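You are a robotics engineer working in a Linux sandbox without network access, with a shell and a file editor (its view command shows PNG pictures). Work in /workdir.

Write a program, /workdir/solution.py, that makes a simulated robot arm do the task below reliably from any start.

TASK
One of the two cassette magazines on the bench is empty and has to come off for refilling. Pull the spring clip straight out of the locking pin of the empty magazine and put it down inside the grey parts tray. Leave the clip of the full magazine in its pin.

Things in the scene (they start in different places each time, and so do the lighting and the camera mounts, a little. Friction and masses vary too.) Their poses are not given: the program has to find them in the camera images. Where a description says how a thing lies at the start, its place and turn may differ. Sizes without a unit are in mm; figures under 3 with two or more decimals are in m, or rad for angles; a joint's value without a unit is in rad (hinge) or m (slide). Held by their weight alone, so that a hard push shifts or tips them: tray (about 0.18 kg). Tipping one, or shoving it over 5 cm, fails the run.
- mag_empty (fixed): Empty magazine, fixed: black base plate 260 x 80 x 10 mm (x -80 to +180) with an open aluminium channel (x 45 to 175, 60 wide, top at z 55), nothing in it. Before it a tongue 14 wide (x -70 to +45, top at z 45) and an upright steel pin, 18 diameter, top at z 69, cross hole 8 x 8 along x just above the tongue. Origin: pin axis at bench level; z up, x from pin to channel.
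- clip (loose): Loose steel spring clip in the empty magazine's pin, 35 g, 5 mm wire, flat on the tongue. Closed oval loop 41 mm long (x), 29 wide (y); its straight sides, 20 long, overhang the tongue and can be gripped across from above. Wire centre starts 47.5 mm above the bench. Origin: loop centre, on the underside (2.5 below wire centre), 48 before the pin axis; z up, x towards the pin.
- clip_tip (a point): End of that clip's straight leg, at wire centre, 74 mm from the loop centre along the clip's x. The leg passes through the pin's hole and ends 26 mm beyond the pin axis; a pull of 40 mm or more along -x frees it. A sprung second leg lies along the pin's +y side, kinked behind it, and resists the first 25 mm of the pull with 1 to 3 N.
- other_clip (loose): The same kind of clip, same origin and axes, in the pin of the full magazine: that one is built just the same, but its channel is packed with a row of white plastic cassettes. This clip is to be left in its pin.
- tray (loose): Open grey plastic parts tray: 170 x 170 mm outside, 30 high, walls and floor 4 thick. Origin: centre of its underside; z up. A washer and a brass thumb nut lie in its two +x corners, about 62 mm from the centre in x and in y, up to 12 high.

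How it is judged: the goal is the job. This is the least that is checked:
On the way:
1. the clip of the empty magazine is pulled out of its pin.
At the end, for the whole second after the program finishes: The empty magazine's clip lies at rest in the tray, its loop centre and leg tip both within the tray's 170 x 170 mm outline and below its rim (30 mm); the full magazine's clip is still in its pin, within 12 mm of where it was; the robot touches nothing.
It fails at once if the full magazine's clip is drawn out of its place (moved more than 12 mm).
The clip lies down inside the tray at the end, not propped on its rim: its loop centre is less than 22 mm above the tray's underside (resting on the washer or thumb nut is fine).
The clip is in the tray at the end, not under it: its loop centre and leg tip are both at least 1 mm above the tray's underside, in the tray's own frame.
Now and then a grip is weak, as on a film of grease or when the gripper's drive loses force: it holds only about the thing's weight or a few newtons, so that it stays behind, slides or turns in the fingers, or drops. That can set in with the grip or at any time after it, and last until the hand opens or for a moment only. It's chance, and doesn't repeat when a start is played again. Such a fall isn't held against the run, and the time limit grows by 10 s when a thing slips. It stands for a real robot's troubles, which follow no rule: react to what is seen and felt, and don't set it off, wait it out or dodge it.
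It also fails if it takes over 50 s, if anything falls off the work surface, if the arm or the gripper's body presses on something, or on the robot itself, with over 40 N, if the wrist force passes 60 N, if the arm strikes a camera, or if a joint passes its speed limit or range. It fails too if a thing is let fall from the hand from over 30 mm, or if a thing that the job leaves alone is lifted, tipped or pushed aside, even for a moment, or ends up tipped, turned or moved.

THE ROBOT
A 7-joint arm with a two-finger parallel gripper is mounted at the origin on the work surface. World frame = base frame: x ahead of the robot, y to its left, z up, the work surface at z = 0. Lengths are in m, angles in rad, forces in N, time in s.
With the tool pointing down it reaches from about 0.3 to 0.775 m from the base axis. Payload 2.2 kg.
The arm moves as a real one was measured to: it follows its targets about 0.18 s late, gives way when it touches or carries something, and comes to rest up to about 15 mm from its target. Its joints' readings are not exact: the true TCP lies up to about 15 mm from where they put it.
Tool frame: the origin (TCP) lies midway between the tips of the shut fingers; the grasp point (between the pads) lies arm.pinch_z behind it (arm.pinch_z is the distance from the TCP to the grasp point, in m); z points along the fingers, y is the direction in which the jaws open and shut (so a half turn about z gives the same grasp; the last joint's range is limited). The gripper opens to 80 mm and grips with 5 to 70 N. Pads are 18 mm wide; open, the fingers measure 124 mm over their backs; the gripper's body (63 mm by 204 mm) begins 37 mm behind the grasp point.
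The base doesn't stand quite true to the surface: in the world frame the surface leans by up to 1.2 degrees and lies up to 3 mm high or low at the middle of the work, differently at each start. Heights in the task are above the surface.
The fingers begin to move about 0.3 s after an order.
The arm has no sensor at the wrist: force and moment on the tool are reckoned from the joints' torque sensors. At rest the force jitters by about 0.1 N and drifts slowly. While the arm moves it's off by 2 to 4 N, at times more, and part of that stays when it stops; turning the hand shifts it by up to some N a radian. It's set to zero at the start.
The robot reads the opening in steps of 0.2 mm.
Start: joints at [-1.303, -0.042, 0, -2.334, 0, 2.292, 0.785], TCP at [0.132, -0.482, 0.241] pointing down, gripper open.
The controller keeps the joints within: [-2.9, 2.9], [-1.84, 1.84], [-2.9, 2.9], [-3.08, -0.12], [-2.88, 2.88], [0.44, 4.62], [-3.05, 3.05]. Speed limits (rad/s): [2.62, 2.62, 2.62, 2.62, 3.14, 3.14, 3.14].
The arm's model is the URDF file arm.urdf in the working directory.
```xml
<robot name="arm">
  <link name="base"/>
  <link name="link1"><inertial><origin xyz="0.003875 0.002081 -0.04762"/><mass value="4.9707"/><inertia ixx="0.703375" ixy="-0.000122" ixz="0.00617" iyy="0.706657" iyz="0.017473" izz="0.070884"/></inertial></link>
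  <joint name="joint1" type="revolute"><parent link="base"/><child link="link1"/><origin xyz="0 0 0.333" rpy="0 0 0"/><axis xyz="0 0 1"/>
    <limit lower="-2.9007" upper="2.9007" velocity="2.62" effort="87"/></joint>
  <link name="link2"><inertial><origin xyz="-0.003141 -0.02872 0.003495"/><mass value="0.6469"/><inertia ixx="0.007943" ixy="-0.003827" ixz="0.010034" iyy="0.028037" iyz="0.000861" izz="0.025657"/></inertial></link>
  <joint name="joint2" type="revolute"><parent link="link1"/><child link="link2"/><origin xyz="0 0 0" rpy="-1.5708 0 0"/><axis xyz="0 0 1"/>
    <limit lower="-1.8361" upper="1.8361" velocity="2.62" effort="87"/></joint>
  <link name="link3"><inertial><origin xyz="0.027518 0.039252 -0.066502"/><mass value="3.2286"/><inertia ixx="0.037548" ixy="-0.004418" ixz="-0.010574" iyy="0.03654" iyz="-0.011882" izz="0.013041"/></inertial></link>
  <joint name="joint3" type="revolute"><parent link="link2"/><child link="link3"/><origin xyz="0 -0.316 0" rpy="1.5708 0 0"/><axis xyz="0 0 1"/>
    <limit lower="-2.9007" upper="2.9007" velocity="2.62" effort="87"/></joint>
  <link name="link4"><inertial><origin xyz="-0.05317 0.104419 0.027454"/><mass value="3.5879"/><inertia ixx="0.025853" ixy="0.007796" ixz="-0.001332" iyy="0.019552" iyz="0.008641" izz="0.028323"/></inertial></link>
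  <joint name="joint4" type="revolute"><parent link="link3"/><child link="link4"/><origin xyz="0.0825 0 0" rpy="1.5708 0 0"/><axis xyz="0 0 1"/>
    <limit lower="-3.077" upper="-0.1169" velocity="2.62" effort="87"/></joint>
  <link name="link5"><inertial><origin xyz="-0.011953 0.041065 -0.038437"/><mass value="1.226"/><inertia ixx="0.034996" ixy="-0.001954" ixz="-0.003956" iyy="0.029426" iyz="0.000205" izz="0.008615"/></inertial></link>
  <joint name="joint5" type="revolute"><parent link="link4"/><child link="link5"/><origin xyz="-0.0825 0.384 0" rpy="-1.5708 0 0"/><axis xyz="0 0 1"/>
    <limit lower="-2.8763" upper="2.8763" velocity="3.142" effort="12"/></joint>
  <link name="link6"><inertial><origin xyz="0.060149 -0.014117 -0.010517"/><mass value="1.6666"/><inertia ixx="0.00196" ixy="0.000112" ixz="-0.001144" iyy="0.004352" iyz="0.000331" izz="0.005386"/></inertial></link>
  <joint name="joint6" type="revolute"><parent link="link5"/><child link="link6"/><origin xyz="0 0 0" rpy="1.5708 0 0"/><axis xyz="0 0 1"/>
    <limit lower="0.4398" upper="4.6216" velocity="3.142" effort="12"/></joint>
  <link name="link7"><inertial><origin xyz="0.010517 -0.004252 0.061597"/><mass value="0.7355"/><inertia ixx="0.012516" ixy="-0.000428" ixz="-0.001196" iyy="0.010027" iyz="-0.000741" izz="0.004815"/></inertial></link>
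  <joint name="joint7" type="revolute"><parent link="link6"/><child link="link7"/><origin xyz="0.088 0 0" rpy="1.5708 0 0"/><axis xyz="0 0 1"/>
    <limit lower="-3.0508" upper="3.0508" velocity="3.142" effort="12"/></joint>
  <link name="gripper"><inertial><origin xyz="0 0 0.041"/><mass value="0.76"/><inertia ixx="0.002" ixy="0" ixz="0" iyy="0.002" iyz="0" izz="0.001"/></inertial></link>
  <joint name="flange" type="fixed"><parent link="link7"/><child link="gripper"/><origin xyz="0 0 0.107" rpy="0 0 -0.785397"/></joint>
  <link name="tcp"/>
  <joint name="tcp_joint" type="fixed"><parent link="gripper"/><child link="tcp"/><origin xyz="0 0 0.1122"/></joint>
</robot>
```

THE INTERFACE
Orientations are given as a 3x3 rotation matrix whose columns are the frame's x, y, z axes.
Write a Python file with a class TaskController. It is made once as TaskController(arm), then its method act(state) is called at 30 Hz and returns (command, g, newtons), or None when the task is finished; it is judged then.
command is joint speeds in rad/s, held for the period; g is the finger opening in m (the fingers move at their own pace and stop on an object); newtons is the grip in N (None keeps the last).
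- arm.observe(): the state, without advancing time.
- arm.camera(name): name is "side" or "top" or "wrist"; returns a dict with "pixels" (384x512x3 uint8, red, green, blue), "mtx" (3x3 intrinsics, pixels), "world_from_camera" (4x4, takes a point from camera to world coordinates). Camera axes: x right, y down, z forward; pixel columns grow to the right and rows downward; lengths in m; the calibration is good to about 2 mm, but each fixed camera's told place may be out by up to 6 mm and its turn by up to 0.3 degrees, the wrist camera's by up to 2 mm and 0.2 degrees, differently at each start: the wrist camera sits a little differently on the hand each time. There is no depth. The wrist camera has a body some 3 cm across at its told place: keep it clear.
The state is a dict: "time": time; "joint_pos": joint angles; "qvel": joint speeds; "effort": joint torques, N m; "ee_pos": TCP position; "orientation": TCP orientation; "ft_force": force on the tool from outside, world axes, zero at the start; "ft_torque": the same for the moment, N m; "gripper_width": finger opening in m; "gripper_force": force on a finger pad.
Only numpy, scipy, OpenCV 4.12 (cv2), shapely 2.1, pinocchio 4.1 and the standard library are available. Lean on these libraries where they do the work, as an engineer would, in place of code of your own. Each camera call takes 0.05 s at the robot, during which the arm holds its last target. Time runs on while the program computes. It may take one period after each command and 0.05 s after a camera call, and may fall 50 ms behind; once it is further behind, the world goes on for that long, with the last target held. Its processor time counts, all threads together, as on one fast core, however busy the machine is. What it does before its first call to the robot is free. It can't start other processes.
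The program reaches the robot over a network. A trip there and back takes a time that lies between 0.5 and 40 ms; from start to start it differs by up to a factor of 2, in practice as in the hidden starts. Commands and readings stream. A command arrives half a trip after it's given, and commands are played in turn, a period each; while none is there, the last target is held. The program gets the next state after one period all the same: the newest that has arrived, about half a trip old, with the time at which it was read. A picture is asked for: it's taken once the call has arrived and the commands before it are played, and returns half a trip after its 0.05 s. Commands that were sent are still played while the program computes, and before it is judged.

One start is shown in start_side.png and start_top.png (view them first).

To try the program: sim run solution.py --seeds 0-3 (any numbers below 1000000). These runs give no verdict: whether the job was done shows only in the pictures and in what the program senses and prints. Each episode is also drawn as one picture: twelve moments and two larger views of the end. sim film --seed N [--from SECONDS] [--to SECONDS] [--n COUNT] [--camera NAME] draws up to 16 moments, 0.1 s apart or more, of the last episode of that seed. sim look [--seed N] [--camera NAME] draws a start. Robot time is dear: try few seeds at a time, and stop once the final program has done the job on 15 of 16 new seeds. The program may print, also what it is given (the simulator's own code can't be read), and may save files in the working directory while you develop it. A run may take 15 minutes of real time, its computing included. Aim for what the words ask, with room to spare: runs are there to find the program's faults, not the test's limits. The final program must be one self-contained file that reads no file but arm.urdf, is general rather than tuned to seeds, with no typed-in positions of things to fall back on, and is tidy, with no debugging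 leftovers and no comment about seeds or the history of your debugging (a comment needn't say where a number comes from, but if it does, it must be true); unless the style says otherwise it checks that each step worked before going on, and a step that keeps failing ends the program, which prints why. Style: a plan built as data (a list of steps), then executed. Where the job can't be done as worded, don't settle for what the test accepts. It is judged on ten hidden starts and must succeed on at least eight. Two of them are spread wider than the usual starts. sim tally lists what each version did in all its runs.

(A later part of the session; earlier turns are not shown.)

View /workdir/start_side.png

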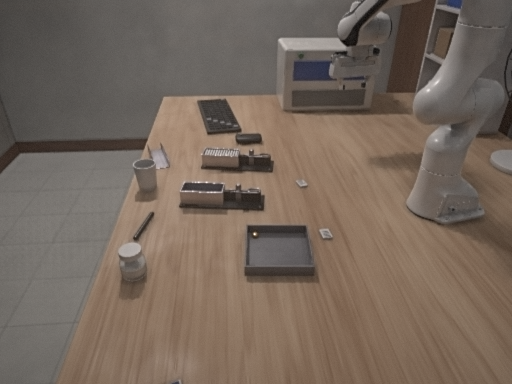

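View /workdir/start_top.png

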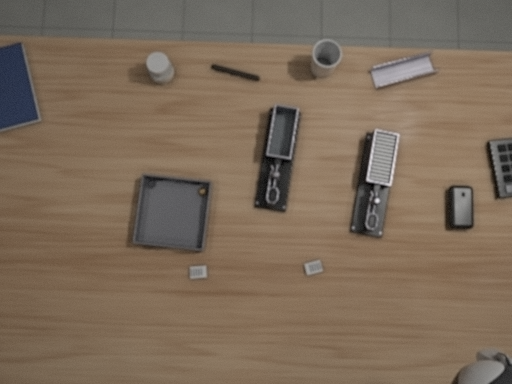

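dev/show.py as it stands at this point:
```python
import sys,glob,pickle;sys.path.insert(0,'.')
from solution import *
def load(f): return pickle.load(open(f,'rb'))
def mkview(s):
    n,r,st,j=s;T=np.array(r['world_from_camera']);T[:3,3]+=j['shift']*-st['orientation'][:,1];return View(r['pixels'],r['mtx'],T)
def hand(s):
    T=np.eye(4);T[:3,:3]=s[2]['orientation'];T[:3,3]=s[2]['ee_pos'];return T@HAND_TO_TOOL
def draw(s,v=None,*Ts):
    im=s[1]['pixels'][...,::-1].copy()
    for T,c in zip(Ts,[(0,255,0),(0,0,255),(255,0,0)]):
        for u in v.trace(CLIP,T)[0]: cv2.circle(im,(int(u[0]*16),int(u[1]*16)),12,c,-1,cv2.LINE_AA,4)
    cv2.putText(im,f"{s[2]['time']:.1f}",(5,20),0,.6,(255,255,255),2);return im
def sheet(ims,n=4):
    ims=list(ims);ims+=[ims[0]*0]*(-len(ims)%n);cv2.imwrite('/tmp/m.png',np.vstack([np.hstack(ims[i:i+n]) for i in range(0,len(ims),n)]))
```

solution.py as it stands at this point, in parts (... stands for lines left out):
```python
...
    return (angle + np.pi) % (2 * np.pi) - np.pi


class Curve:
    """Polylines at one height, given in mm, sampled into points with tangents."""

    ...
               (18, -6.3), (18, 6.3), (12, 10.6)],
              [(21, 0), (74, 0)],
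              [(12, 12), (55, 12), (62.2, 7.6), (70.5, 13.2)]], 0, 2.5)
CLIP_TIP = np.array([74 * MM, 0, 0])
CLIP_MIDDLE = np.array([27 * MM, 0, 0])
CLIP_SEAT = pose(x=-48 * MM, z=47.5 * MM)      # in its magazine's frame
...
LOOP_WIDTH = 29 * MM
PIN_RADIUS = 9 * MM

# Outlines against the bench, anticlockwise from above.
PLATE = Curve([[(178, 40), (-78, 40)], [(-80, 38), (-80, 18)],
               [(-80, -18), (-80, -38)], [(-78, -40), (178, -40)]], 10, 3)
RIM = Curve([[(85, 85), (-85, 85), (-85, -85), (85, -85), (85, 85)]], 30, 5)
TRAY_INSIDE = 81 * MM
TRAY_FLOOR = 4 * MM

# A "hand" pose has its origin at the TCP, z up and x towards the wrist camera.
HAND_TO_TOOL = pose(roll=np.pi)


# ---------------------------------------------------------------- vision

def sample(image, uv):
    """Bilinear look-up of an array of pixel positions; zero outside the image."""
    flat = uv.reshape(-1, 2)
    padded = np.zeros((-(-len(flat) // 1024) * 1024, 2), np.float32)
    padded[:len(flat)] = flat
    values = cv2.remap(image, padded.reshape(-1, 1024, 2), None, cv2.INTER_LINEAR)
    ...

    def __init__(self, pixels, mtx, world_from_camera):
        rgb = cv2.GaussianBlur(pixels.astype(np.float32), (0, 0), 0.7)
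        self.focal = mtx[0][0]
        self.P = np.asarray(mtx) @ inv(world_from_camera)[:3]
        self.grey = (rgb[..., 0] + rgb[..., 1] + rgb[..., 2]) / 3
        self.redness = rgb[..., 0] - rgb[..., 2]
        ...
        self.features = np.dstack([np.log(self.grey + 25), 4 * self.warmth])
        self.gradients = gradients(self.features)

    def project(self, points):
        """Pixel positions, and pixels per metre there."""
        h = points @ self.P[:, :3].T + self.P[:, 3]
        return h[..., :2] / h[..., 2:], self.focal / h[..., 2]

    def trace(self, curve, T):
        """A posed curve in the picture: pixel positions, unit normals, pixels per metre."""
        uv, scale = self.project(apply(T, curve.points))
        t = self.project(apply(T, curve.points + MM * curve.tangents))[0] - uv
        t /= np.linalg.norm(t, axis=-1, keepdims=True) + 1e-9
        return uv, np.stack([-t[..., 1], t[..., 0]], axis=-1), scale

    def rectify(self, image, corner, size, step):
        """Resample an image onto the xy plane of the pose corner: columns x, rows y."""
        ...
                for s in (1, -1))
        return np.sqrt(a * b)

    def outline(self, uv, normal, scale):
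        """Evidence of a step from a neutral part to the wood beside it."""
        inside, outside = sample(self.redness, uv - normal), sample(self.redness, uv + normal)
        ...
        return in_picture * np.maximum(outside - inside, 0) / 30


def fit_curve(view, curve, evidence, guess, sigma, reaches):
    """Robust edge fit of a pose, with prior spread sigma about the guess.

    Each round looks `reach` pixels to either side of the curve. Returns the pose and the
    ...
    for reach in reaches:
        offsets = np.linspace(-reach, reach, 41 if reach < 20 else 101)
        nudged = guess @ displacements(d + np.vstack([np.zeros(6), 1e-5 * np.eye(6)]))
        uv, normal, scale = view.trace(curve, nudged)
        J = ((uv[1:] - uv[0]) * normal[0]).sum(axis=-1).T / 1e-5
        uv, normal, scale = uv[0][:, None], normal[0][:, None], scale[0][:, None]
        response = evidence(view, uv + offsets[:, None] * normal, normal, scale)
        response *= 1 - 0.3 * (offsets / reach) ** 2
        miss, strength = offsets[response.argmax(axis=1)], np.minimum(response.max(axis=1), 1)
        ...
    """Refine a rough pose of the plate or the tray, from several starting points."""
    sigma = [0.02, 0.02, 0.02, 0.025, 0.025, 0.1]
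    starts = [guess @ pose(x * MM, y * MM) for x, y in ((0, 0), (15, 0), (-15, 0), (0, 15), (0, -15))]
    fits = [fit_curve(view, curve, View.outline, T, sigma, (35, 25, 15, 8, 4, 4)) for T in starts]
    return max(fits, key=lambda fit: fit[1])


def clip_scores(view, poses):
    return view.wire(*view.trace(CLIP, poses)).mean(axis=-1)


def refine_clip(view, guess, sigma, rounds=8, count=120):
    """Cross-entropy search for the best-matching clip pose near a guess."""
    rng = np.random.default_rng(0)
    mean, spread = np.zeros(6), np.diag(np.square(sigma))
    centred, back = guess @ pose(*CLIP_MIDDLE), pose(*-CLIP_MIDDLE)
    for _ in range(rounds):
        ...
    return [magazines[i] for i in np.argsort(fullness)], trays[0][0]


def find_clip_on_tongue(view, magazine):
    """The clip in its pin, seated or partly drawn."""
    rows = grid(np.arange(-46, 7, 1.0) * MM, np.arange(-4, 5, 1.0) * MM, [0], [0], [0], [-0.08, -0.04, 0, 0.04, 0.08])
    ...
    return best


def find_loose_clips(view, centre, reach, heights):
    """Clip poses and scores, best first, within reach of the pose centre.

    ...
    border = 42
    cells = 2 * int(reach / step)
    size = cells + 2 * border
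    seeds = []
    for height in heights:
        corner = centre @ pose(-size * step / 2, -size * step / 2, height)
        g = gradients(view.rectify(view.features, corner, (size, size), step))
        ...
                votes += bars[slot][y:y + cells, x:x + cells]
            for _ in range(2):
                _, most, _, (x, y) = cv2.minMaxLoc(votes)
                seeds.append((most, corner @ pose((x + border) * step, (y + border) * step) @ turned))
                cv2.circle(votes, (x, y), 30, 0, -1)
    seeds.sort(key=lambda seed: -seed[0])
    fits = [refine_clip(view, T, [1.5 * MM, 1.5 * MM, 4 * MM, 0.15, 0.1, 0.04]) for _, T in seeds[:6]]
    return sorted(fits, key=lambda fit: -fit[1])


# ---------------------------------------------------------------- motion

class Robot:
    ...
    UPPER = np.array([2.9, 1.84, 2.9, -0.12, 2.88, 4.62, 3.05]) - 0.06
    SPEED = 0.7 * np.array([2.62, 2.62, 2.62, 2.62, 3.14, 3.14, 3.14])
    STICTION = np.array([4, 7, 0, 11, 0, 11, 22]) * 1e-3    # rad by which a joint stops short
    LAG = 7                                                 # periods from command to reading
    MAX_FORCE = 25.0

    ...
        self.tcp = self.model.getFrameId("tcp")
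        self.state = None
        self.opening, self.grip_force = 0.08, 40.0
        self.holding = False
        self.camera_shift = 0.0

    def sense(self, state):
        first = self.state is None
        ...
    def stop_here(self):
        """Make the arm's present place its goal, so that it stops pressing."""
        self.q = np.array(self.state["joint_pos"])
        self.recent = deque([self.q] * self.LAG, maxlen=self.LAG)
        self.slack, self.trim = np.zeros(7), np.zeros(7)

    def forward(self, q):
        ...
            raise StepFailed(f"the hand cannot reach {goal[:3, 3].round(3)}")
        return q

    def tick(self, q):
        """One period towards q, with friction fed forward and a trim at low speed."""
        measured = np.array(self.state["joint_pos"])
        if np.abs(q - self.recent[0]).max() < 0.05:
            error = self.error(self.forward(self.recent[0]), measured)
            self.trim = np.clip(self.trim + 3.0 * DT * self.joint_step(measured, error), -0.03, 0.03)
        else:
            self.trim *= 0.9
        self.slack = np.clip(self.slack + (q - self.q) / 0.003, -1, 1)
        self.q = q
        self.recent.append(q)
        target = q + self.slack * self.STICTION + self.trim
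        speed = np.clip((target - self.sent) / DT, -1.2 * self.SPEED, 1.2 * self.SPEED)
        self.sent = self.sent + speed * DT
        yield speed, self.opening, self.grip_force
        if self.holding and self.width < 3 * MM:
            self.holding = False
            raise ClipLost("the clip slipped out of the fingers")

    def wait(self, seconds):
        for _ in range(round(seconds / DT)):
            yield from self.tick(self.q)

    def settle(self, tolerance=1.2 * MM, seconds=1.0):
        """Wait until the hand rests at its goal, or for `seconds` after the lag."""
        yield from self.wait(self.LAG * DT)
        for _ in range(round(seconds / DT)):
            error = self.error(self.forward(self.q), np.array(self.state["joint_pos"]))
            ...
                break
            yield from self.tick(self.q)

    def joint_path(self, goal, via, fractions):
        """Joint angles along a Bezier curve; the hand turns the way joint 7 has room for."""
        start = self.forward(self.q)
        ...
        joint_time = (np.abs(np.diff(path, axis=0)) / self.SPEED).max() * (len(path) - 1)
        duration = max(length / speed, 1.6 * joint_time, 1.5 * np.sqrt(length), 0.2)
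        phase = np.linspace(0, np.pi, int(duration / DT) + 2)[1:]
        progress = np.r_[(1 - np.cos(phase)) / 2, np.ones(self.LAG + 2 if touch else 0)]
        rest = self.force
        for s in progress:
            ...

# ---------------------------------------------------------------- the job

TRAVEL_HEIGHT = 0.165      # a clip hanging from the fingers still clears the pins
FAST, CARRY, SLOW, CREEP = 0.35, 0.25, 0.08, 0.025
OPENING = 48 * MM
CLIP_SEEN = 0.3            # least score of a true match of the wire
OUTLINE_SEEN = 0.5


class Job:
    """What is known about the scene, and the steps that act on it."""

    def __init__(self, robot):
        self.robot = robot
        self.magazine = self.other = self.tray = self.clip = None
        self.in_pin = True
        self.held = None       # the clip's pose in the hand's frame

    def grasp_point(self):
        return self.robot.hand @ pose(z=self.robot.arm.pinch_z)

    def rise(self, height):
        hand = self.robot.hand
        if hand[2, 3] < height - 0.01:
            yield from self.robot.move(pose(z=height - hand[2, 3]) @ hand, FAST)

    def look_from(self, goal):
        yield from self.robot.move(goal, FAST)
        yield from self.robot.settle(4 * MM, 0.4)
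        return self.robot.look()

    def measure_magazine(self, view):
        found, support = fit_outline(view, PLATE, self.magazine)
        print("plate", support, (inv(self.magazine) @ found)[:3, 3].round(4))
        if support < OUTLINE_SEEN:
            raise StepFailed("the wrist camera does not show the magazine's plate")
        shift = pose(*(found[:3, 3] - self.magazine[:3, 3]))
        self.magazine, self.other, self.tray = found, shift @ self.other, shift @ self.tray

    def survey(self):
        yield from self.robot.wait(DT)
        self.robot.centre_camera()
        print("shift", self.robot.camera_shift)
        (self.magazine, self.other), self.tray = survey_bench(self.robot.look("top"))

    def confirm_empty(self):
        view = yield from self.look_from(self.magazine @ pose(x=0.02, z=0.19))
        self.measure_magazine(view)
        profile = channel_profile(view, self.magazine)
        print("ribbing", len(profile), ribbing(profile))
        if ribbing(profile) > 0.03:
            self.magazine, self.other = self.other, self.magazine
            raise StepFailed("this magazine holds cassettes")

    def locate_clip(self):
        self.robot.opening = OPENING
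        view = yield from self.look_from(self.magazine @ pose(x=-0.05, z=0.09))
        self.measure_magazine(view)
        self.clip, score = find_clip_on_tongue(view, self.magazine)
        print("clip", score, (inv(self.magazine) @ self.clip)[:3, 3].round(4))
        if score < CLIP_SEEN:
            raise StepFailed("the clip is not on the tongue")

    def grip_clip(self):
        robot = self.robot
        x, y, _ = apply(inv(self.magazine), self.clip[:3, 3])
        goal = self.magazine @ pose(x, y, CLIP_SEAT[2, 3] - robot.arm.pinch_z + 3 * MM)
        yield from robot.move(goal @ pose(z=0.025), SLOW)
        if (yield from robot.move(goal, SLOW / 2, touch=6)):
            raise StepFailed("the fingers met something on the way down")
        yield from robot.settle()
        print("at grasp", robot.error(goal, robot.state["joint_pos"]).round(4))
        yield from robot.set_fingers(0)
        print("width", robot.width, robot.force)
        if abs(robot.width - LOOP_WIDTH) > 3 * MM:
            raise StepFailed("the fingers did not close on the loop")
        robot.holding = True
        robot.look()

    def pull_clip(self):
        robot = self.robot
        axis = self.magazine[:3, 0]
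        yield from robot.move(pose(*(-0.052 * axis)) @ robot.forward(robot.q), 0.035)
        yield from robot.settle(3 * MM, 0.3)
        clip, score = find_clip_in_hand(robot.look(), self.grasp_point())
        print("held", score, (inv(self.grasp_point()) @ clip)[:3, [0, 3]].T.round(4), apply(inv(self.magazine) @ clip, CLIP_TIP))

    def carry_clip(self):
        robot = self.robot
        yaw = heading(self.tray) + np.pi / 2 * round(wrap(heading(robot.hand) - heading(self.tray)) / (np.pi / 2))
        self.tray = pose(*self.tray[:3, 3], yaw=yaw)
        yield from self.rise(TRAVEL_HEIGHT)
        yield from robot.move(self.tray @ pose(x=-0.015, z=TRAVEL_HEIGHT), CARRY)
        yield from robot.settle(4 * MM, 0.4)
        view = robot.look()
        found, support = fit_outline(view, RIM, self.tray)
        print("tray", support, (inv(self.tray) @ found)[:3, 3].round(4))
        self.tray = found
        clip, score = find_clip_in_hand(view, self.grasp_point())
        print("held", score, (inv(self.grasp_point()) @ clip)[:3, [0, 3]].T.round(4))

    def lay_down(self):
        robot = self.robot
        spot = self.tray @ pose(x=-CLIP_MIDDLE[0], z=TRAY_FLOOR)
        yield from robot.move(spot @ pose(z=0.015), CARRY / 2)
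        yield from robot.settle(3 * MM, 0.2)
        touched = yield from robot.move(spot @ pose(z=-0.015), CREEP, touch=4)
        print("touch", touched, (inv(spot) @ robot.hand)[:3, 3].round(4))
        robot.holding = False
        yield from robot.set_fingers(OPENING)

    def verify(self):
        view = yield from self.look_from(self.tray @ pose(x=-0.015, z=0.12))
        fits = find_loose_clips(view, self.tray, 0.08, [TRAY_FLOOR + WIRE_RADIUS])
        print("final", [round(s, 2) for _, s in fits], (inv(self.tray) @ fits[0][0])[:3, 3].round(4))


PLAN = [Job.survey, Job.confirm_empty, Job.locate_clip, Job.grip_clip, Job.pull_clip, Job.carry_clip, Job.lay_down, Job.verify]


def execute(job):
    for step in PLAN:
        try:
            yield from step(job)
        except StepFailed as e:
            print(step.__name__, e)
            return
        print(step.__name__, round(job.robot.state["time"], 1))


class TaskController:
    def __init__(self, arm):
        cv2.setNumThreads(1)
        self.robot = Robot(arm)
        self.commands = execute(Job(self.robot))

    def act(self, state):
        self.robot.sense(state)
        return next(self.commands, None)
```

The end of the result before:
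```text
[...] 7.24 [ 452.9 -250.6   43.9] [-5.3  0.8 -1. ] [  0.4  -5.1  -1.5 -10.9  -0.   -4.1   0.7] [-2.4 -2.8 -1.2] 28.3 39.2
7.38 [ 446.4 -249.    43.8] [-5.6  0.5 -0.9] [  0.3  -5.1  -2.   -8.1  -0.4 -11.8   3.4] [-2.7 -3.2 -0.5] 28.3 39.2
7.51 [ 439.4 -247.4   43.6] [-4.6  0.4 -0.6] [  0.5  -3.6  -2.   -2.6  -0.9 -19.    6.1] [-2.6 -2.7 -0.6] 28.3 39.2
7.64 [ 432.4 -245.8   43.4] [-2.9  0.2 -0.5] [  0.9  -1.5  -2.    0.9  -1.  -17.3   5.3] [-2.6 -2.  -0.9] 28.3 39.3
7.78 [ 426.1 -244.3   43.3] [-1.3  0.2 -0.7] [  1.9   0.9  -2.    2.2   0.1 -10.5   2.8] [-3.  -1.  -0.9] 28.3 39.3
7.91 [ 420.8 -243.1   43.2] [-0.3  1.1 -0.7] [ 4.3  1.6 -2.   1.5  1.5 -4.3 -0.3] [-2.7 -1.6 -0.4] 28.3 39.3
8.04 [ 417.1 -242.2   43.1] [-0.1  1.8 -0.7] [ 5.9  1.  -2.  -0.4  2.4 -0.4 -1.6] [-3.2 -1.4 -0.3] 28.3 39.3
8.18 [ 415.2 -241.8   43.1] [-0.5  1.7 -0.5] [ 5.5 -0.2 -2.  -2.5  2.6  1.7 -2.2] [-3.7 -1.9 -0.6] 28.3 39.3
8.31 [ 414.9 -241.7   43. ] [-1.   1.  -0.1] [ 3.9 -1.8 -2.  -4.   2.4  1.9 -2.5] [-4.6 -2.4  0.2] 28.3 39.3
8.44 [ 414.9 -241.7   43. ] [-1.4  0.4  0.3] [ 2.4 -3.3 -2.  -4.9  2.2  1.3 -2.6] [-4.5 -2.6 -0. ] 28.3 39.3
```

```bash
cd /workdir; python3 - <<'E'
s=open('solution.py').read()
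def rep(a,b):
    global s
    assert s.count(a)==1,a
    s=s.replace(a,b)
def between(a,b,new):
    global s
    i=s.index(a); j=s.index(b,i) if b else len(s); s=s[:i]+new+s[j:]

rep('''CLIP_TIP = np''','''# Averages over stretches of the wire: (stretches x points).
CLIP_STRETCHES = np.array([np.isin(np.arange(len(CLIP.points)), part) / len(part)
                           for part in np.array_split(np.arange(len(CLIP.points)), 14)])
CLIP_TIP = np''')
rep('''# Outlines against the bench, anticlockwise from above.''','''# Outlines against the bench, anticlockwise from above. The plate's shows a little below its top.''')
rep("[(-78, -40), (178, -40)]], 10, 3)","[(-78, -40), (178, -40)]], 7, 3)")
rep('''# A "hand" pose has''','''# Solids as boxes: x, y and z ranges.
MAGAZINE_BOXES = MM * np.array([[(-80, 180), (-40, 40), (-20, 10)], [(-70, 45), (-7, 7), (0, 45)],
                                [(-11, 11), (-11, 11), (0, 69)], [(45, 175), (-30, 30), (0, 58)]])
SEATED_CLIP_BOXES = MM * np.array([[(-78, 36), (-24, 24), (35, 60)]])
TRAY_BOXES = MM * np.array([[(81, 85), (-85, 85), (-20, 30)], [(-85, -81), (-85, 85), (-20, 30)],
                            [(-85, 85), (81, 85), (-20, 30)], [(-85, 85), (-85, -81), (-20, 30)]])

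# A "hand" pose has''')
rep('''class Curve:''','''def box_distance(T, boxes, points):
    """Signed distance from each point to the nearest of some boxes in the frame T."""
    local = apply(inv(T), points)[:, None]
    return np.maximum(boxes[..., 0] - local, local - boxes[..., 1]).max(axis=2).min(axis=1)


class Curve:''')
rep('''        self.focal = mtx[0][0]
''','''        self.shot = pixels, np.asarray(mtx), world_from_camera
        self.focal = mtx[0][0]
''')
rep('''    def project(self, points):''','''    def shrunk(self, factor):
        """The same view with larger pixels, in which a coarse search does not miss edges."""
        pixels, mtx, world_from_camera = self.shot
        shift = (1 / factor - 1) / 2
        small = cv2.resize(pixels, None, fx=1 / factor, fy=1 / factor, interpolation=cv2.INTER_AREA)
        scaling = np.array([[1 / factor, 0, shift], [0, 1 / factor, shift], [0, 0, 1]])
        return View(small, scaling @ mtx, world_from_camera)

    def project(self, points):''')
rep('''        """A posed curve in the picture: pixel positions, unit normals, pixels per metre."""''',
'''        """A posed curve in the picture: pixels, unit normals, pixels per metre, foreshortening."""''')
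rep('''        t /= np.linalg.norm(t, axis=-1, keepdims=True) + 1e-9
        return uv, np.stack([-t[..., 1], t[..., 0]], axis=-1), scale
''','''        length = np.hypot(t[..., 0], t[..., 1]) + 1e-9
        normal = np.stack([-t[..., 1] / length, t[..., 0] / length], axis=-1)
        return uv, normal, scale, length / (MM * scale)
''')
rep("def outline(self, uv, normal, scale):","def outline(self, uv, normal):")
rep("def fit_curve(view, curve, evidence, guess, sigma, reaches):","def fit_curve(view, curve, guess, sigma, reaches):")
rep('''"""Robust edge fit of a pose, with''','''"""Robust fit of an outline's pose, with''')
rep("uv, normal, scale = view.trace(curve, nudged)","uv, normal, _, _ = view.trace(curve, nudged)")
rep("uv, normal, scale = uv[0][:, None], normal[0][:, None], scale[0][:, None]","uv, normal = uv[0][:, None], normal[0][:, None]")
rep("evidence(view, uv + offsets[:, None] * normal, normal, scale)","view.outline(uv + offsets[:, None] * normal, normal)")
rep("fit_curve(view, curve, View.outline, T,","fit_curve(view, curve, T,")
between("def clip_scores","def refine_clip",'''def clip_scores(view, poses):
    """0..1 for each pose; a match scores well only if most stretches of the wire are there."""
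    uv, normal, scale, foreshortening = view.trace(CLIP, poses)
    evidence = view.wire(uv, normal, scale) * np.minimum(foreshortening / 0.6, 1)
    return np.sqrt(evidence @ CLIP_STRETCHES.T).mean(axis=-1) ** 2


''')
between("def find_clip_on_tongue","def find_loose_clips",'''def best_clip(view, poses, sigma, shrink, starts=3):
    """Score many rough poses in a shrunk view, then refine the best few, coarse to fine."""
    coarse = view.shrunk(shrink)
    order = np.argsort(-clip_scores(coarse, poses))[:starts]
    rough, _ = max((refine_clip(coarse, T, sigma, rounds=5) for T in poses[order]), key=lambda fit: fit[1])
    return refine_clip(view, rough, np.array(sigma) / 2.5, rounds=6)


def find_clip_on_tongue(view, magazine):
    """The clip in line with its pin, seated or drawn back."""
    rows = grid(np.arange(-62, 7, 2) * MM, np.arange(-6, 7, 1.5) * MM, [0], [0], [0], np.linspace(-0.1, 0.1, 5))
    poses = magazine @ CLIP_SEAT @ displacements(rows)
    return best_clip(view, poses, [1.5 * MM, MM, 1.5 * MM, 0.02, 0.02, 0.025], shrink=3)


def find_clip_in_hand(view, grasp, gripped):
    """The clip between the pads, where it may have slid, or turned about the jaws' axis.

    gripped is its pose in the frame of the grasp point when the fingers closed.
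    """
    sigma = [2 * MM, 1.2 * MM, 2.5 * MM, 0.04, 0.05, 0.03]
    rows = grid(np.arange(-6, 7, 3) * MM, np.arange(-2, 3) * MM, [-3 * MM, 3 * MM], [0], [0], [-0.04, 0, 0.04])
    found = best_clip(view, grasp @ displacements(rows) @ gripped, sigma, shrink=4)
    if found[1] > CLIP_SEEN + 0.05:
        return found
    rows = grid(np.arange(-12, 21, 4) * MM, [-MM, MM], np.arange(-16, 9, 4) * MM,
                [0], np.radians(range(-30, 121, 6)), [0])
    turned = best_clip(view, grasp @ displacements(rows) @ gripped, sigma, shrink=4, starts=8)
    return max(found, turned, key=lambda fit: fit[1])


''')
rep('''def find_loose_clips(view, centre, reach, heights):''','''def find_loose_clips(view, centre, reach, heights, count):''')
between("    seeds = []\n","    for height in heights","    matches = []\n")
rep("seeds.append((most,","matches.append((most,")
between("    seeds.sort(","# ---------------------------------------------------------------- motion",'''    poses = [T for _, T in sorted(matches, key=lambda match: -match[0])]
    distinct = []
    for T in poses:
        if all(np.abs(apply(T, CLIP.points) - apply(kept, CLIP.points)).max() > 12 * MM for kept in distinct):
            distinct.append(T)
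            if len(distinct) == count:
                break
    return sorted((tilt_clip(view, T) for T in distinct), key=lambda fit: -fit[1])


def tilt_clip(view, guess):
    """Refine a loose clip's pose, allowing that it may lean on something."""
    tilts = displacements(grid([0], [0], [0], np.linspace(-0.7, 0.7, 7), np.linspace(-0.6, 0.6, 7), [0]))
    poses = guess @ pose(*CLIP_MIDDLE) @ tilts @ pose(*-CLIP_MIDDLE)
    return best_clip(view, poses, [2 * MM, 1.5 * MM, 5 * MM, 0.15, 0.12, 0.05], shrink=2, starts=2)


''')
rep('''# ---------------------------------------------------------------- vision
''','''# ---------------------------------------------------------------- vision

CLIP_SEEN = 0.3            # least score of a true match of the wire
OUTLINE_SEEN = 0.5         # least share of an outline found on edges

''')
# motion
rep("    LAG = 7                                                 # periods from command to reading","    LAG = 0.23                                              # s from command to reading")
rep('''        self.recent = deque([self.q] * self.LAG, maxlen=self.LAG)
''','')
rep('''        self.holding = False
        self.camera_shift''','''        self.holding = False
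        self.last_held = None      # where the hand was when it last pressed on the clip
        self.camera_shift''')
between("    def tick(","    def wait(",'''    def tick(self, q):
        """One period towards q, with friction fed forward and a trim at low speed."""
        qvel = np.array(self.state["qvel"])
        if max(np.abs(qvel).max(), np.abs(q - self.q).max() / DT) < 0.2:
            coasting_to = self.state["joint_pos"] + self.LAG * qvel
            miss = self.joint_step(coasting_to, self.error(self.forward(q), coasting_to))
            gain = 6.0 if np.array_equal(q, self.q) else 1.5
            self.trim = np.clip(self.trim + gain * DT * np.clip(miss, -0.004, 0.004), -0.03, 0.03)
        else:
            self.trim *= 0.9
        self.slack = np.clip(self.slack + (q - self.q) / 0.003, -1, 1)
        self.q = q
        target = q + self.slack * self.STICTION + self.trim
        speed = np.clip((target - self.sent) / DT, -1.2 * self.SPEED, 1.2 * self.SPEED)
        self.sent = self.sent + speed * DT
        yield speed, self.opening, self.grip_force
        if self.holding and self.width > 12 * MM:
            self.last_held = self.hand
        if self.holding and self.width < 3 * MM:
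            self.holding = False
            raise ClipLost("the clip slipped out of the fingers")

''')
rep("yield from self.wait(self.LAG * DT)","yield from self.wait(self.LAG)")
rep("np.ones(self.LAG + 2 if touch else 0)","np.ones(round(1.3 * self.LAG / DT) if touch else 0)")
rep("def settle(self, tolerance=1.2 * MM, seconds=1.0):","def settle(self, tolerance, seconds):")
between("TRAVEL_HEIGHT =",None,'''TRAVEL_HEIGHT = 0.165      # a clip hanging from the fingers still clears the pins
FAST, CARRY, SLOW, CREEP = 0.35, 0.22, 0.06, 0.025
OPENING = 48 * MM
FIRM_GRIP, LIGHT_GRIP = 40.0, 8.0
TOUCH = 4.0

# Ways to pick up a loose clip, best first: x and y on the clip, its width there, opening.
GRIPS = MM * np.array([(0, 0, 29, 48), (0, 0, 29, 39), (35, 6, 17, 34), (35, 6, 17, 26), (46, 6, 17, 28)])
# Where to look for a fallen clip, from where it was lost: away from the base, sideways.
SEARCH_PATTERN = [(0.03, 0), (-0.1, 0), (0.03, 0.17), (0.16, 0), (0.03, -0.17)]


def hand_points(opening):
    """Points over the fingers and over the underside of the gripper's body, in the hand's frame."""
    finger = grid([-9, 0, 9], [0, 0.5, 1], [1, 12, 24, 36])
    finger[:, 1] = opening / MM / 2 + finger[:, 1] * (13 + finger[:, 2] / 4)
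    body = grid(np.linspace(-32, 32, 7), np.linspace(-102, 102, 21), [46])
    return MM * np.vstack([finger, finger * [1, -1, 1]]), MM * body


def within_reach(T):
    """The pose T, drawn in or out to a distance from the base at which the arm works."""
    radius = np.hypot(*T[:2, 3])
    return pose(*(T[:2, 3] * (np.clip(radius, 0.3, 0.75) / radius - 1))) @ T


class Job:
    """What is known about the scene, and the steps that act on it."""

    def __init__(self, robot):
        self.robot = robot
        self.pinch = pose(z=robot.arm.pinch_z)     # the grasp point in the hand's frame
        self.magazine = self.other = self.tray = None
        self.clip = None           # where the clip was last seen
        self.in_pin = True
        self.in_tray = False
        self.grasp = None          # planned: hand pose, opening, width of the clip there
        self.gripped = None        # the clip in the frame of the grasp point, as picked up
        self.tip = None            # its tip in that frame, as last seen or felt

    # -- helpers

    def rise(self, height):
        hand = self.robot.hand
        lift = self.magazine[2, 3] + height - hand[2, 3]
        if lift > 0.01:
            yield from self.robot.move(pose(z=lift) @ hand, CARRY)

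    def look_from(self, goal):
        yield from self.robot.move(goal, FAST)
        yield from self.robot.settle(5 * MM, 0.4)
        return self.robot.look()

    def level(self, point, yaw, height):
        """A level pose at a height above the bench, over a point."""
        nearest = min(self.magazine, self.tray, key=lambda T: np.linalg.norm(T[:2, 3] - point[:2]))
        return pose(point[0], point[1], nearest[2, 3] + height, yaw)

    def measure_magazine(self, view):
        """Refine the magazine's pose; what has only been seen from the top moves with it."""
        found, support = fit_outline(view, PLATE, self.magazine)
        print("plate", support, (inv(self.magazine) @ found)[:3, 3].round(4))  # DBG
        if support < OUTLINE_SEEN:
            raise StepFailed("the wrist camera does not show the magazine's plate")
        shift = pose(*(found[:3, 3] - self.magazine[:3, 3]))
        self.magazine, self.other, self.tray = found, shift @ self.other, shift @ self.tray

    def is_other_clip(self, clip):
        middles = apply(clip, CLIP_MIDDLE), apply(self.other @ CLIP_SEAT, CLIP_MIDDLE)
        return np.linalg.norm((middles[0] - middles[1])[:2]) < 0.035

    def lies_in_tray(self, clip):
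        local = inv(self.tray) @ clip
        inside = np.abs(apply(local, CLIP.points)[:, :2]).max() < TRAY_INSIDE
        return inside and local[2, 3] < 0.019 and apply(local, CLIP_TIP)[2] < 0.025

    def clearance(self, view, hand, opening):
        """How far the open hand at a pose stays from everything but the bench and the clip."""
        fingers, body = (apply(hand, points) for points in hand_points(opening))
        solids = [(self.magazine, MAGAZINE_BOXES), (self.other, MAGAZINE_BOXES),
                  (self.other, SEATED_CLIP_BOXES), (self.tray, TRAY_BOXES)]
        gaps = np.min([box_distance(T, boxes, np.vstack([fingers, body])) for T, boxes in solids], axis=0)
        tips = fingers[::4]
        on_bench = tips[:, 2].mean() < self.level(hand[:3, 3], 0, 6 * MM)[2, 3]
        if on_bench and np.abs(apply(inv(self.tray), hand[:3, 3])[:2]).max() > TRAY_INSIDE:
            clutter = sample(view.warmth, view.project(tips)[0]) < 0.5 * np.median(view.warmth)
            return min(gaps.min(), 5 * MM - MM * clutter.sum())
        return gaps.min()

    def plan_loose_grasp(self, view):
        """The grip on a fallen clip, from above, that has the most room around it."""
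        options = []
        for rank, (x, y, width, opening) in enumerate(GRIPS):
            point = apply(self.clip, [x, y, 0])
            hand = self.level(point, heading(self.clip), 0)
            plates = [box_distance(T, MAGAZINE_BOXES[:1], hand[None, :3, 3])[0] for T in (self.magazine, self.other)]
            floor = hand[2, 3] + (12 * MM if min(plates) < 0 else 0)
            hand[2, 3] = max(point[2] - self.pinch[2, 3], floor)
            room = self.clearance(view, hand, opening)
            options.append((min(room, 4 * MM) - 0.5 * MM * rank, (hand, opening, width)))
        print("options", [round(o[0] * 1000, 1) for o in options])  # DBG
        room, grasp = max(options, key=lambda option: option[0])
        if room < -8 * MM:
            raise StepFailed("the clip lies where the fingers cannot get at it")
        return grasp

    def search(self):
        """Look around the place where the clip was lost; return its rough pose."""
        robot = self.robot
        robot.opening = 0.08
        lost = self.clip if robot.last_held is None else robot.last_held
        bearing = np.arctan2(lost[1, 3], lost[0, 3])
        for x, y in SEARCH_PATTERN:
            spot = within_reach(self.level(lost[:3, 3], bearing, 0) @ pose(x, y))
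            hand = self.level(spot[:3, 3], heading(robot.hand), 0.19)
            view = yield from self.look_from(hand)
            fits = find_loose_clips(view, hand @ pose(x=-0.03, z=-0.19), 0.13, [0.003, 0.022, 0.045], 8)
            print("search", [round(float(s), 2) for _, s in fits])  # DBG
            for clip, score in fits:
                if score > CLIP_SEEN and not self.is_other_clip(clip):
                    return clip
        raise StepFailed("the clip is nowhere near where it was lost")

    # -- conditions

    def clip_in_pin(self):
        return self.in_pin

    def clip_loose(self):
        return not self.in_pin

    def clip_not_in_tray(self):
        return not self.in_tray

    # -- steps

    def survey(self):
        yield from self.robot.wait(DT)
        self.robot.centre_camera()
        print("shift", self.robot.camera_shift)  # DBG
        (self.magazine, self.other), self.tray = survey_bench(self.robot.look("top"))

    def confirm_empty(self):
        view = yield from self.look_from(self.magazine @ pose(x=0.02, z=0.19))
        self.measure_magazine(view)
        profile = channel_profile(view, self.magazine)
        print("ribbing", len(profile), ribbing(profile))  # DBG
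        if ribbing(profile) > 0.03:
            self.magazine, self.other = self.other, self.magazine
            raise StepFailed("this magazine holds cassettes")
        self.clip = self.magazine @ CLIP_SEAT

    def let_go(self):
        """Open and lift the hand. The clip is not in it, or is still carried by its pin."""
        self.robot.holding = False
        self.robot.grip_force = FIRM_GRIP
        self.robot.stop_here()
        if self.robot.opening == 0:
            yield from self.robot.set_fingers(OPENING if self.in_pin else self.robot.width + 8 * MM)
        yield from self.rise(0.07 if self.in_pin else 0.12)

    def find_in_pin(self):
        self.robot.opening = OPENING
        view = yield from self.look_from(self.magazine @ pose(x=-0.055, z=0.07))
        self.measure_magazine(view)
        clip, score = find_clip_on_tongue(view, self.magazine)
        print("clip", score, (inv(self.magazine) @ clip)[:3, 3].round(4))  # DBG
        if score < CLIP_SEEN:
            self.in_pin = self.robot.last_held is None
            raise ClipLost("the clip is not on the tongue")
        x, y, _ = apply(inv(self.magazine), clip[:3, 3])
        self.clip = clip
        self.grasp = self.magazine @ pose(x, y, CLIP_SEAT[2, 3]) @ inv(self.pinch), OPENING, LOOP_WIDTH

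    def find_fallen(self):
        robot = self.robot
        rough = yield from self.search()
        print("rough", (inv(self.magazine) @ rough)[:3].round(3))  # DBG
        hand = self.level(apply(rough, [0.02, 0, 0]), heading(rough), 0.085)
        view = yield from self.look_from(robot.turnable(within_reach(hand)))
        self.clip, score = find_loose_clips(view, pose(*apply(rough, CLIP_MIDDLE)), 0.025, [-0.01, 0, 0.01], 4)[0]
        print("close", score, (inv(self.magazine) @ self.clip)[:3].round(3))  # DBG
        if score < CLIP_SEEN or self.is_other_clip(self.clip):
            raise ClipLost("a closer look does not show the clip")
        tray, support = fit_outline(view, RIM, self.tray)
        if np.linalg.norm(self.clip[:2, 3] - self.tray[:2, 3]) < 0.12 and support > OUTLINE_SEEN:
            self.tray = tray
        self.in_tray = self.lies_in_tray(self.clip)
        if not self.in_tray:
            hand, opening, width = self.plan_loose_grasp(view)
            self.grasp = robot.turnable(hand), opening, width

    def grip(self):
        robot = self.robot
        hand, robot.opening, width = self.grasp
        if self.in_pin:
            if (yield from robot.move(hand, SLOW / 2, touch=1.5 * TOUCH)):
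                raise ClipLost("the fingers met something on the way down")
            yield from robot.settle(1.5 * MM, 0.8)
        else:
            yield from robot.move(hand @ pose(z=0.05), CARRY)
            yield from robot.settle(2 * MM, 0.5)
            if not (yield from robot.move(hand @ pose(z=0.012), SLOW, touch=1.5 * TOUCH)):
                yield from robot.settle(2 * MM, 0.5)
                low = hand[2, 3] < self.level(hand[:3, 3], 0, 0.018)[2, 3]
                yield from robot.move(hand @ pose(z=-0.014 if low else 0), CREEP, touch=TOUCH)
        print("at grasp", robot.error(hand, robot.state["joint_pos"]).round(4))  # DBG
        robot.last_held = None
        yield from robot.set_fingers(0)
        print("width", robot.width, robot.state["gripper_force"])  # DBG
        if robot.width < (width - 4 * MM if self.in_pin else 3 * MM) or robot.width > width + 6 * MM:
            raise ClipLost("the fingers did not close on the clip")
        robot.holding = True
        x, y, _ = apply(inv(self.clip), (hand @ self.pinch)[:3, 3])
        self.gripped = pose(roll=0 if self.clip[2, 2] > 0 else np.pi) @ pose(-x, -y)
        self.tip = apply(self.gripped, CLIP_TIP)

    def draw_to(self, distance):
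        """Pull along the magazine's axis until the clip should be `distance` out of its seat.

        Returns how far out the camera shows it to be.
        """
        robot = self.robot
        remaining = distance - self.drawn()
        if remaining > 3 * MM:
            goal = pose(*(-remaining * self.magazine[:3, 0])) @ robot.forward(robot.q)
            yield from robot.move(goal, 0.035)
            yield from robot.settle(3 * MM, 0.3)
        view = robot.look()
        clip, score = find_clip_on_tongue(view, self.magazine)
        print("drawn", score, (inv(self.magazine) @ clip)[:3, 3].round(4), robot.width, robot.state["gripper_force"])  # DBG
        if score < CLIP_SEEN:
            clip, score = find_clip_in_hand(view, robot.hand @ self.pinch, self.gripped)
        if score < CLIP_SEEN:
            raise StepFailed("the clip cannot be seen")
        self.clip = clip
        return self.drawn()

    def drawn(self):
        return (CLIP_SEAT @ np.r_[CLIP_TIP, 1])[0] - apply(inv(self.magazine) @ self.clip, CLIP_TIP)[0]

    def pull_past_spring(self):
        """The pin still carries the clip after this, so a poor grip can safely be renewed."""
        drawn = yield from self.draw_to(27 * MM)
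        weak = self.robot.state["gripper_force"] < FIRM_GRIP / 3
        if drawn < 21 * MM or (weak and drawn < 33 * MM):
            raise ClipLost("the grip is too weak for the pull")

    def pull_clear(self):
        drawn = yield from self.draw_to(52 * MM)
        if drawn < 35 * MM:
            raise ClipLost("the clip stayed behind in the pin")
        if drawn < 43 * MM:
            raise StepFailed("the leg is not yet clear of the pin")
        self.in_pin = False

    def carry(self):
        robot = self.robot
        yield from self.rise(TRAVEL_HEIGHT)
        bearing = np.arctan2(self.tray[1, 3], self.tray[0, 3])
        facings = [self.tray @ pose(yaw=quarter * np.pi / 2) for quarter in range(4)]
        self.tray = min((T for T in facings if abs(wrap(heading(T) - bearing - 0.78)) < 2.7),
                        key=lambda T: abs(wrap(heading(T) - heading(robot.hand))))
        yield from robot.move(self.tray @ pose(x=-0.01, z=TRAVEL_HEIGHT), CARRY)
        yield from robot.settle(5 * MM, 0.4)
        view = robot.look()
        tray, support = fit_outline(view, RIM, self.tray)
        print("tray", support, (inv(self.tray) @ tray)[:3, 3].round(4))  # DBG
        if support < OUTLINE_SEEN:
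            raise StepFailed("the wrist camera does not show the tray's rim")
        self.tray = tray
        self.watch_clip(view)

    def watch_clip(self, view):
        grasp = self.robot.hand @ self.pinch
        clip, score = find_clip_in_hand(view, grasp, self.gripped)
        print("held", score, apply(inv(grasp) @ clip, CLIP_TIP).round(4), (inv(grasp) @ clip)[:3, 3].round(4))  # DBG
        if score > CLIP_SEEN:
            self.tip = apply(inv(grasp) @ clip, CLIP_TIP)

    def lay_down(self):
        """Lower the hand onto the tray's floor. A drooping clip is laid over about its tip."""
        robot = self.robot
        rest = self.tray @ pose(CLIP_TIP[0] - CLIP_MIDDLE[0], 0, TRAY_FLOOR + WIRE_RADIUS)

        def hand_at(droop, length):
            return rest @ pose(-length * np.cos(droop), 0, length * np.sin(droop)) @ inv(self.pinch)

        length, droop = np.hypot(self.tip[0], self.tip[2]), np.arctan2(-self.tip[2], self.tip[0])
        flat = hand_at(0, length) @ pose(z=self.pinch[2, 3] - WIRE_RADIUS)
        if droop > 0.25:
            yield from robot.move(hand_at(droop, length) @ pose(z=0.015), 2 * SLOW)
            yield from robot.settle(3 * MM, 0.3)
            robot.grip_force = LIGHT_GRIP
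            yield from robot.move(hand_at(droop, length) @ pose(z=-2 * MM), CREEP, touch=TOUCH)
            corner = hand_at(droop / 2, length / np.cos(droop / 2))[:3, 3]
            yield from robot.move(flat @ pose(z=5 * MM), 0.7 * SLOW, via=[corner], touch=3 * TOUCH)
        elif not (yield from robot.move(flat @ pose(z=0.012), 2 * SLOW, touch=2 * TOUCH)):
            yield from robot.settle(3 * MM, 0.3)
        if (inv(flat) @ robot.hand)[2, 3] < 0.025:
            yield from robot.move(flat @ pose(z=-0.012), CREEP, touch=TOUCH)
        height = (inv(flat) @ robot.hand)[2, 3]
        print("touch", (inv(flat) @ robot.hand)[:3, 3].round(4))  # DBG
        if height > 0.012:
            drop = min(height + self.pinch[2, 3], length)
            self.tip = np.array([np.sqrt(length ** 2 - drop ** 2), 0, -drop])
            raise StepFailed("the clip touched down before the hand was low enough to let go")

    def release(self):
        robot = self.robot
        robot.holding = False
        yield from robot.move(pose(z=2 * MM) @ robot.hand, CREEP)
        opening = robot.width + 16 * MM
        yield from robot.set_fingers(opening)
        if robot.width < opening - 4 * MM:
            raise StepFailed("the fingers did not open")
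        yield from self.rise(0.1)

    def inspect_tray(self):
        self.in_tray = False
        self.robot.opening = 0.08
        view = yield from self.look_from(self.tray @ pose(z=0.13))
        tray, support = fit_outline(view, RIM, self.tray)
        if support > OUTLINE_SEEN:
            self.tray = tray
        clip, score = find_loose_clips(view, self.tray, 0.08, [TRAY_FLOOR + WIRE_RADIUS], 3)[0]
        print("final", score, support, (inv(self.tray) @ clip)[:3, 3].round(4), apply(inv(self.tray) @ clip, CLIP_TIP).round(4))  # DBG
        if score < CLIP_SEEN or not self.lies_in_tray(clip):
            raise ClipLost("the clip does not lie flat inside the tray")
        self.in_tray = True


@dataclass(frozen=True)
class Step:
    name: str
    action: Callable                   # generator of commands; raises StepFailed
    when: Callable = lambda job: True
    retry_from: str = ""               # after a failure; by default the step itself
    tries: int = 3


RESUME_WHEN_LOST = "clear the hand"

PLAN = [
    Step("survey the bench", Job.survey),
    Step("confirm that the magazine is empty", Job.confirm_empty),
    Step("clear the hand", Job.let_go),
    Step("find the clip in its pin", Job.find_in_pin, when=Job.clip_in_pin),
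    Step("find the fallen clip", Job.find_fallen, when=Job.clip_loose, retry_from="clear the hand"),
    Step("grip the clip", Job.grip, when=Job.clip_not_in_tray, retry_from="clear the hand", tries=4),
    Step("pull past the spring", Job.pull_past_spring, when=Job.clip_in_pin, tries=4),
    Step("pull clear of the pin", Job.pull_clear, when=Job.clip_in_pin, tries=4),
    Step("carry to the tray", Job.carry, when=Job.clip_not_in_tray),
    Step("lay the clip down", Job.lay_down, when=Job.clip_not_in_tray, retry_from="carry to the tray"),
    Step("release", Job.release, when=Job.clip_not_in_tray),
    Step("inspect the tray", Job.inspect_tray),
]


def execute(plan, job):
    """Run the steps in order, going back as they direct; stop at one that keeps failing."""
    names = [step.name for step in plan]
    failures = Counter()
    index = 0
    while index < len(plan):
        step = plan[index]
        try:
            if step.when(job):
                yield from step.action(job)
                print("   ok", step.name, round(job.robot.state["time"], 1))  # DBG
            index += 1
        except StepFailed as failure:
            failures[step.name] += 1
            print(f"{job.robot.state['time']:.1f} s: '{step.name}' failed: {failure}")
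            if failures[step.name] >= step.tries:
                print(f"Giving up: '{step.name}' failed {step.tries} times.")
                return
            index = names.index(RESUME_WHEN_LOST if isinstance(failure, ClipLost) else step.retry_from or step.name)
    print(f"{job.robot.state['time']:.1f} s: done, the clip lies in the tray.")


class TaskController:
    def __init__(self, arm):
        cv2.setNumThreads(1)
        self.robot = Robot(arm)
        self.commands = execute(PLAN, Job(self.robot))

    def act(self, state):
        self.robot.sense(state)
        return next(self.commands, None)
''')
rep('''    def joint_path(''','''    def turnable(self, goal):
        """The goal, turned a little if joint 7 cannot quite give its heading."""
        last_joint = wrap(np.pi / 4 + np.arctan2(goal[1, 3], goal[0, 3]) - heading(goal))
        return goal @ pose(yaw=last_joint - np.clip(last_joint, -2.93, 2.93))

    def joint_path(''')
open('solution.py','w').write(s)
E
cat > /tmp/t.py <<'E'
import sys,time;sys.path.insert(0,'dev')
from show import *
ims=[]
for f in ['1799214120536382797','1799214120342407938','1799214120518108934']:
    log,shots=load(f'data/r_{f}.pkl')
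    for i in (4,5):
        v=mkview(shots[i]);M=shots[i][3]['magazine']@pose(z=.003);t=time.time();T,s=find_clip_on_tongue(v,M);print('tongue',s,(inv(M)@T)[:3,3].round(4),time.time()-t);ims.append(draw(shots[i],v,T))
    v=mkview(shots[6]);g=hand(shots[6])@pose(z=.0088);t=time.time();T,s=find_clip_in_hand(v,g,pose());print('hand',s,(inv(g)@T)[:3,3].round(4),apply(inv(g)@T,CLIP_TIP).round(4),time.time()-t);ims.append(draw(shots[6],v,T))
    v=mkview(shots[7]);t=time.time();r=find_loose_clips(v,shots[7][3]['tray'],.13,[.003,.022,.045],8);print([round(float(s),2) for _,s in r],(inv(shots[7][3]['tray'])@r[0][0])[:3].round(3),time.time()-t);ims.append(draw(shots[7],v,r[0][0]))
sheet(ims)
E
python3 /tmp/t.py
```

View /tmp/m.png

```text
tongue 0.31553473075691263 [-0.0474 -0.0035  0.0489] 0.08424568176269531
tongue 0.40886705137845053 [-0.1018 -0.0025  0.0501] 0.06233978271484375
hand 0.37320431038412255 [ 0.0006 -0.0025  0.0026] [0.0743 0.0038 0.0042] 0.043410539627075195
[0.58, 0.56, 0.53, 0.52, 0.48, 0.37, 0.3, 0.29] [[ 0.994 -0.105  0.002 -0.027]
 [ 0.104  0.993  0.061 -0.014]
 [-0.008 -0.061  0.998  0.003]] 0.44139885902404785
tongue 0.2940853361375339 [-0.0482  0.0003  0.0472] 0.07012820243835449
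tongue 0.4280404099668295 [-1.018e-01 -1.000e-04  5.130e-02] 0.06141543388366699
hand 0.4086500877152258 [0.0016 0.0008 0.0026] [0.0756 0.0022 0.0053] 0.04286694526672363
[0.44, 0.38, 0.31, 0.29, 0.27, 0.26, 0.26, 0.25] [[ 0.989 -0.018 -0.147 -0.019]
 [ 0.058  0.96   0.273 -0.009]
 [ 0.136 -0.278  0.951  0.012]] 0.4543931484222412
tongue 0.3237487500894136 [-0.0494  0.0039  0.0486] 0.05284595489501953
tongue 0.386346974254977 [-0.1034  0.0022  0.0504] 0.057529449462890625
hand 0.3632212532797846 [-0.0001  0.003   0.0023] [0.0739 0.0024 0.0039] 0.03934025764465332
[0.52, 0.49, 0.47, 0.41, 0.4, 0.33, 0.31, 0.28] [[ 0.996  0.029 -0.086 -0.026]
 [-0.021  0.995  0.098  0.003]
 [ 0.089 -0.095  0.991  0.003]] 0.47162294387817383
```

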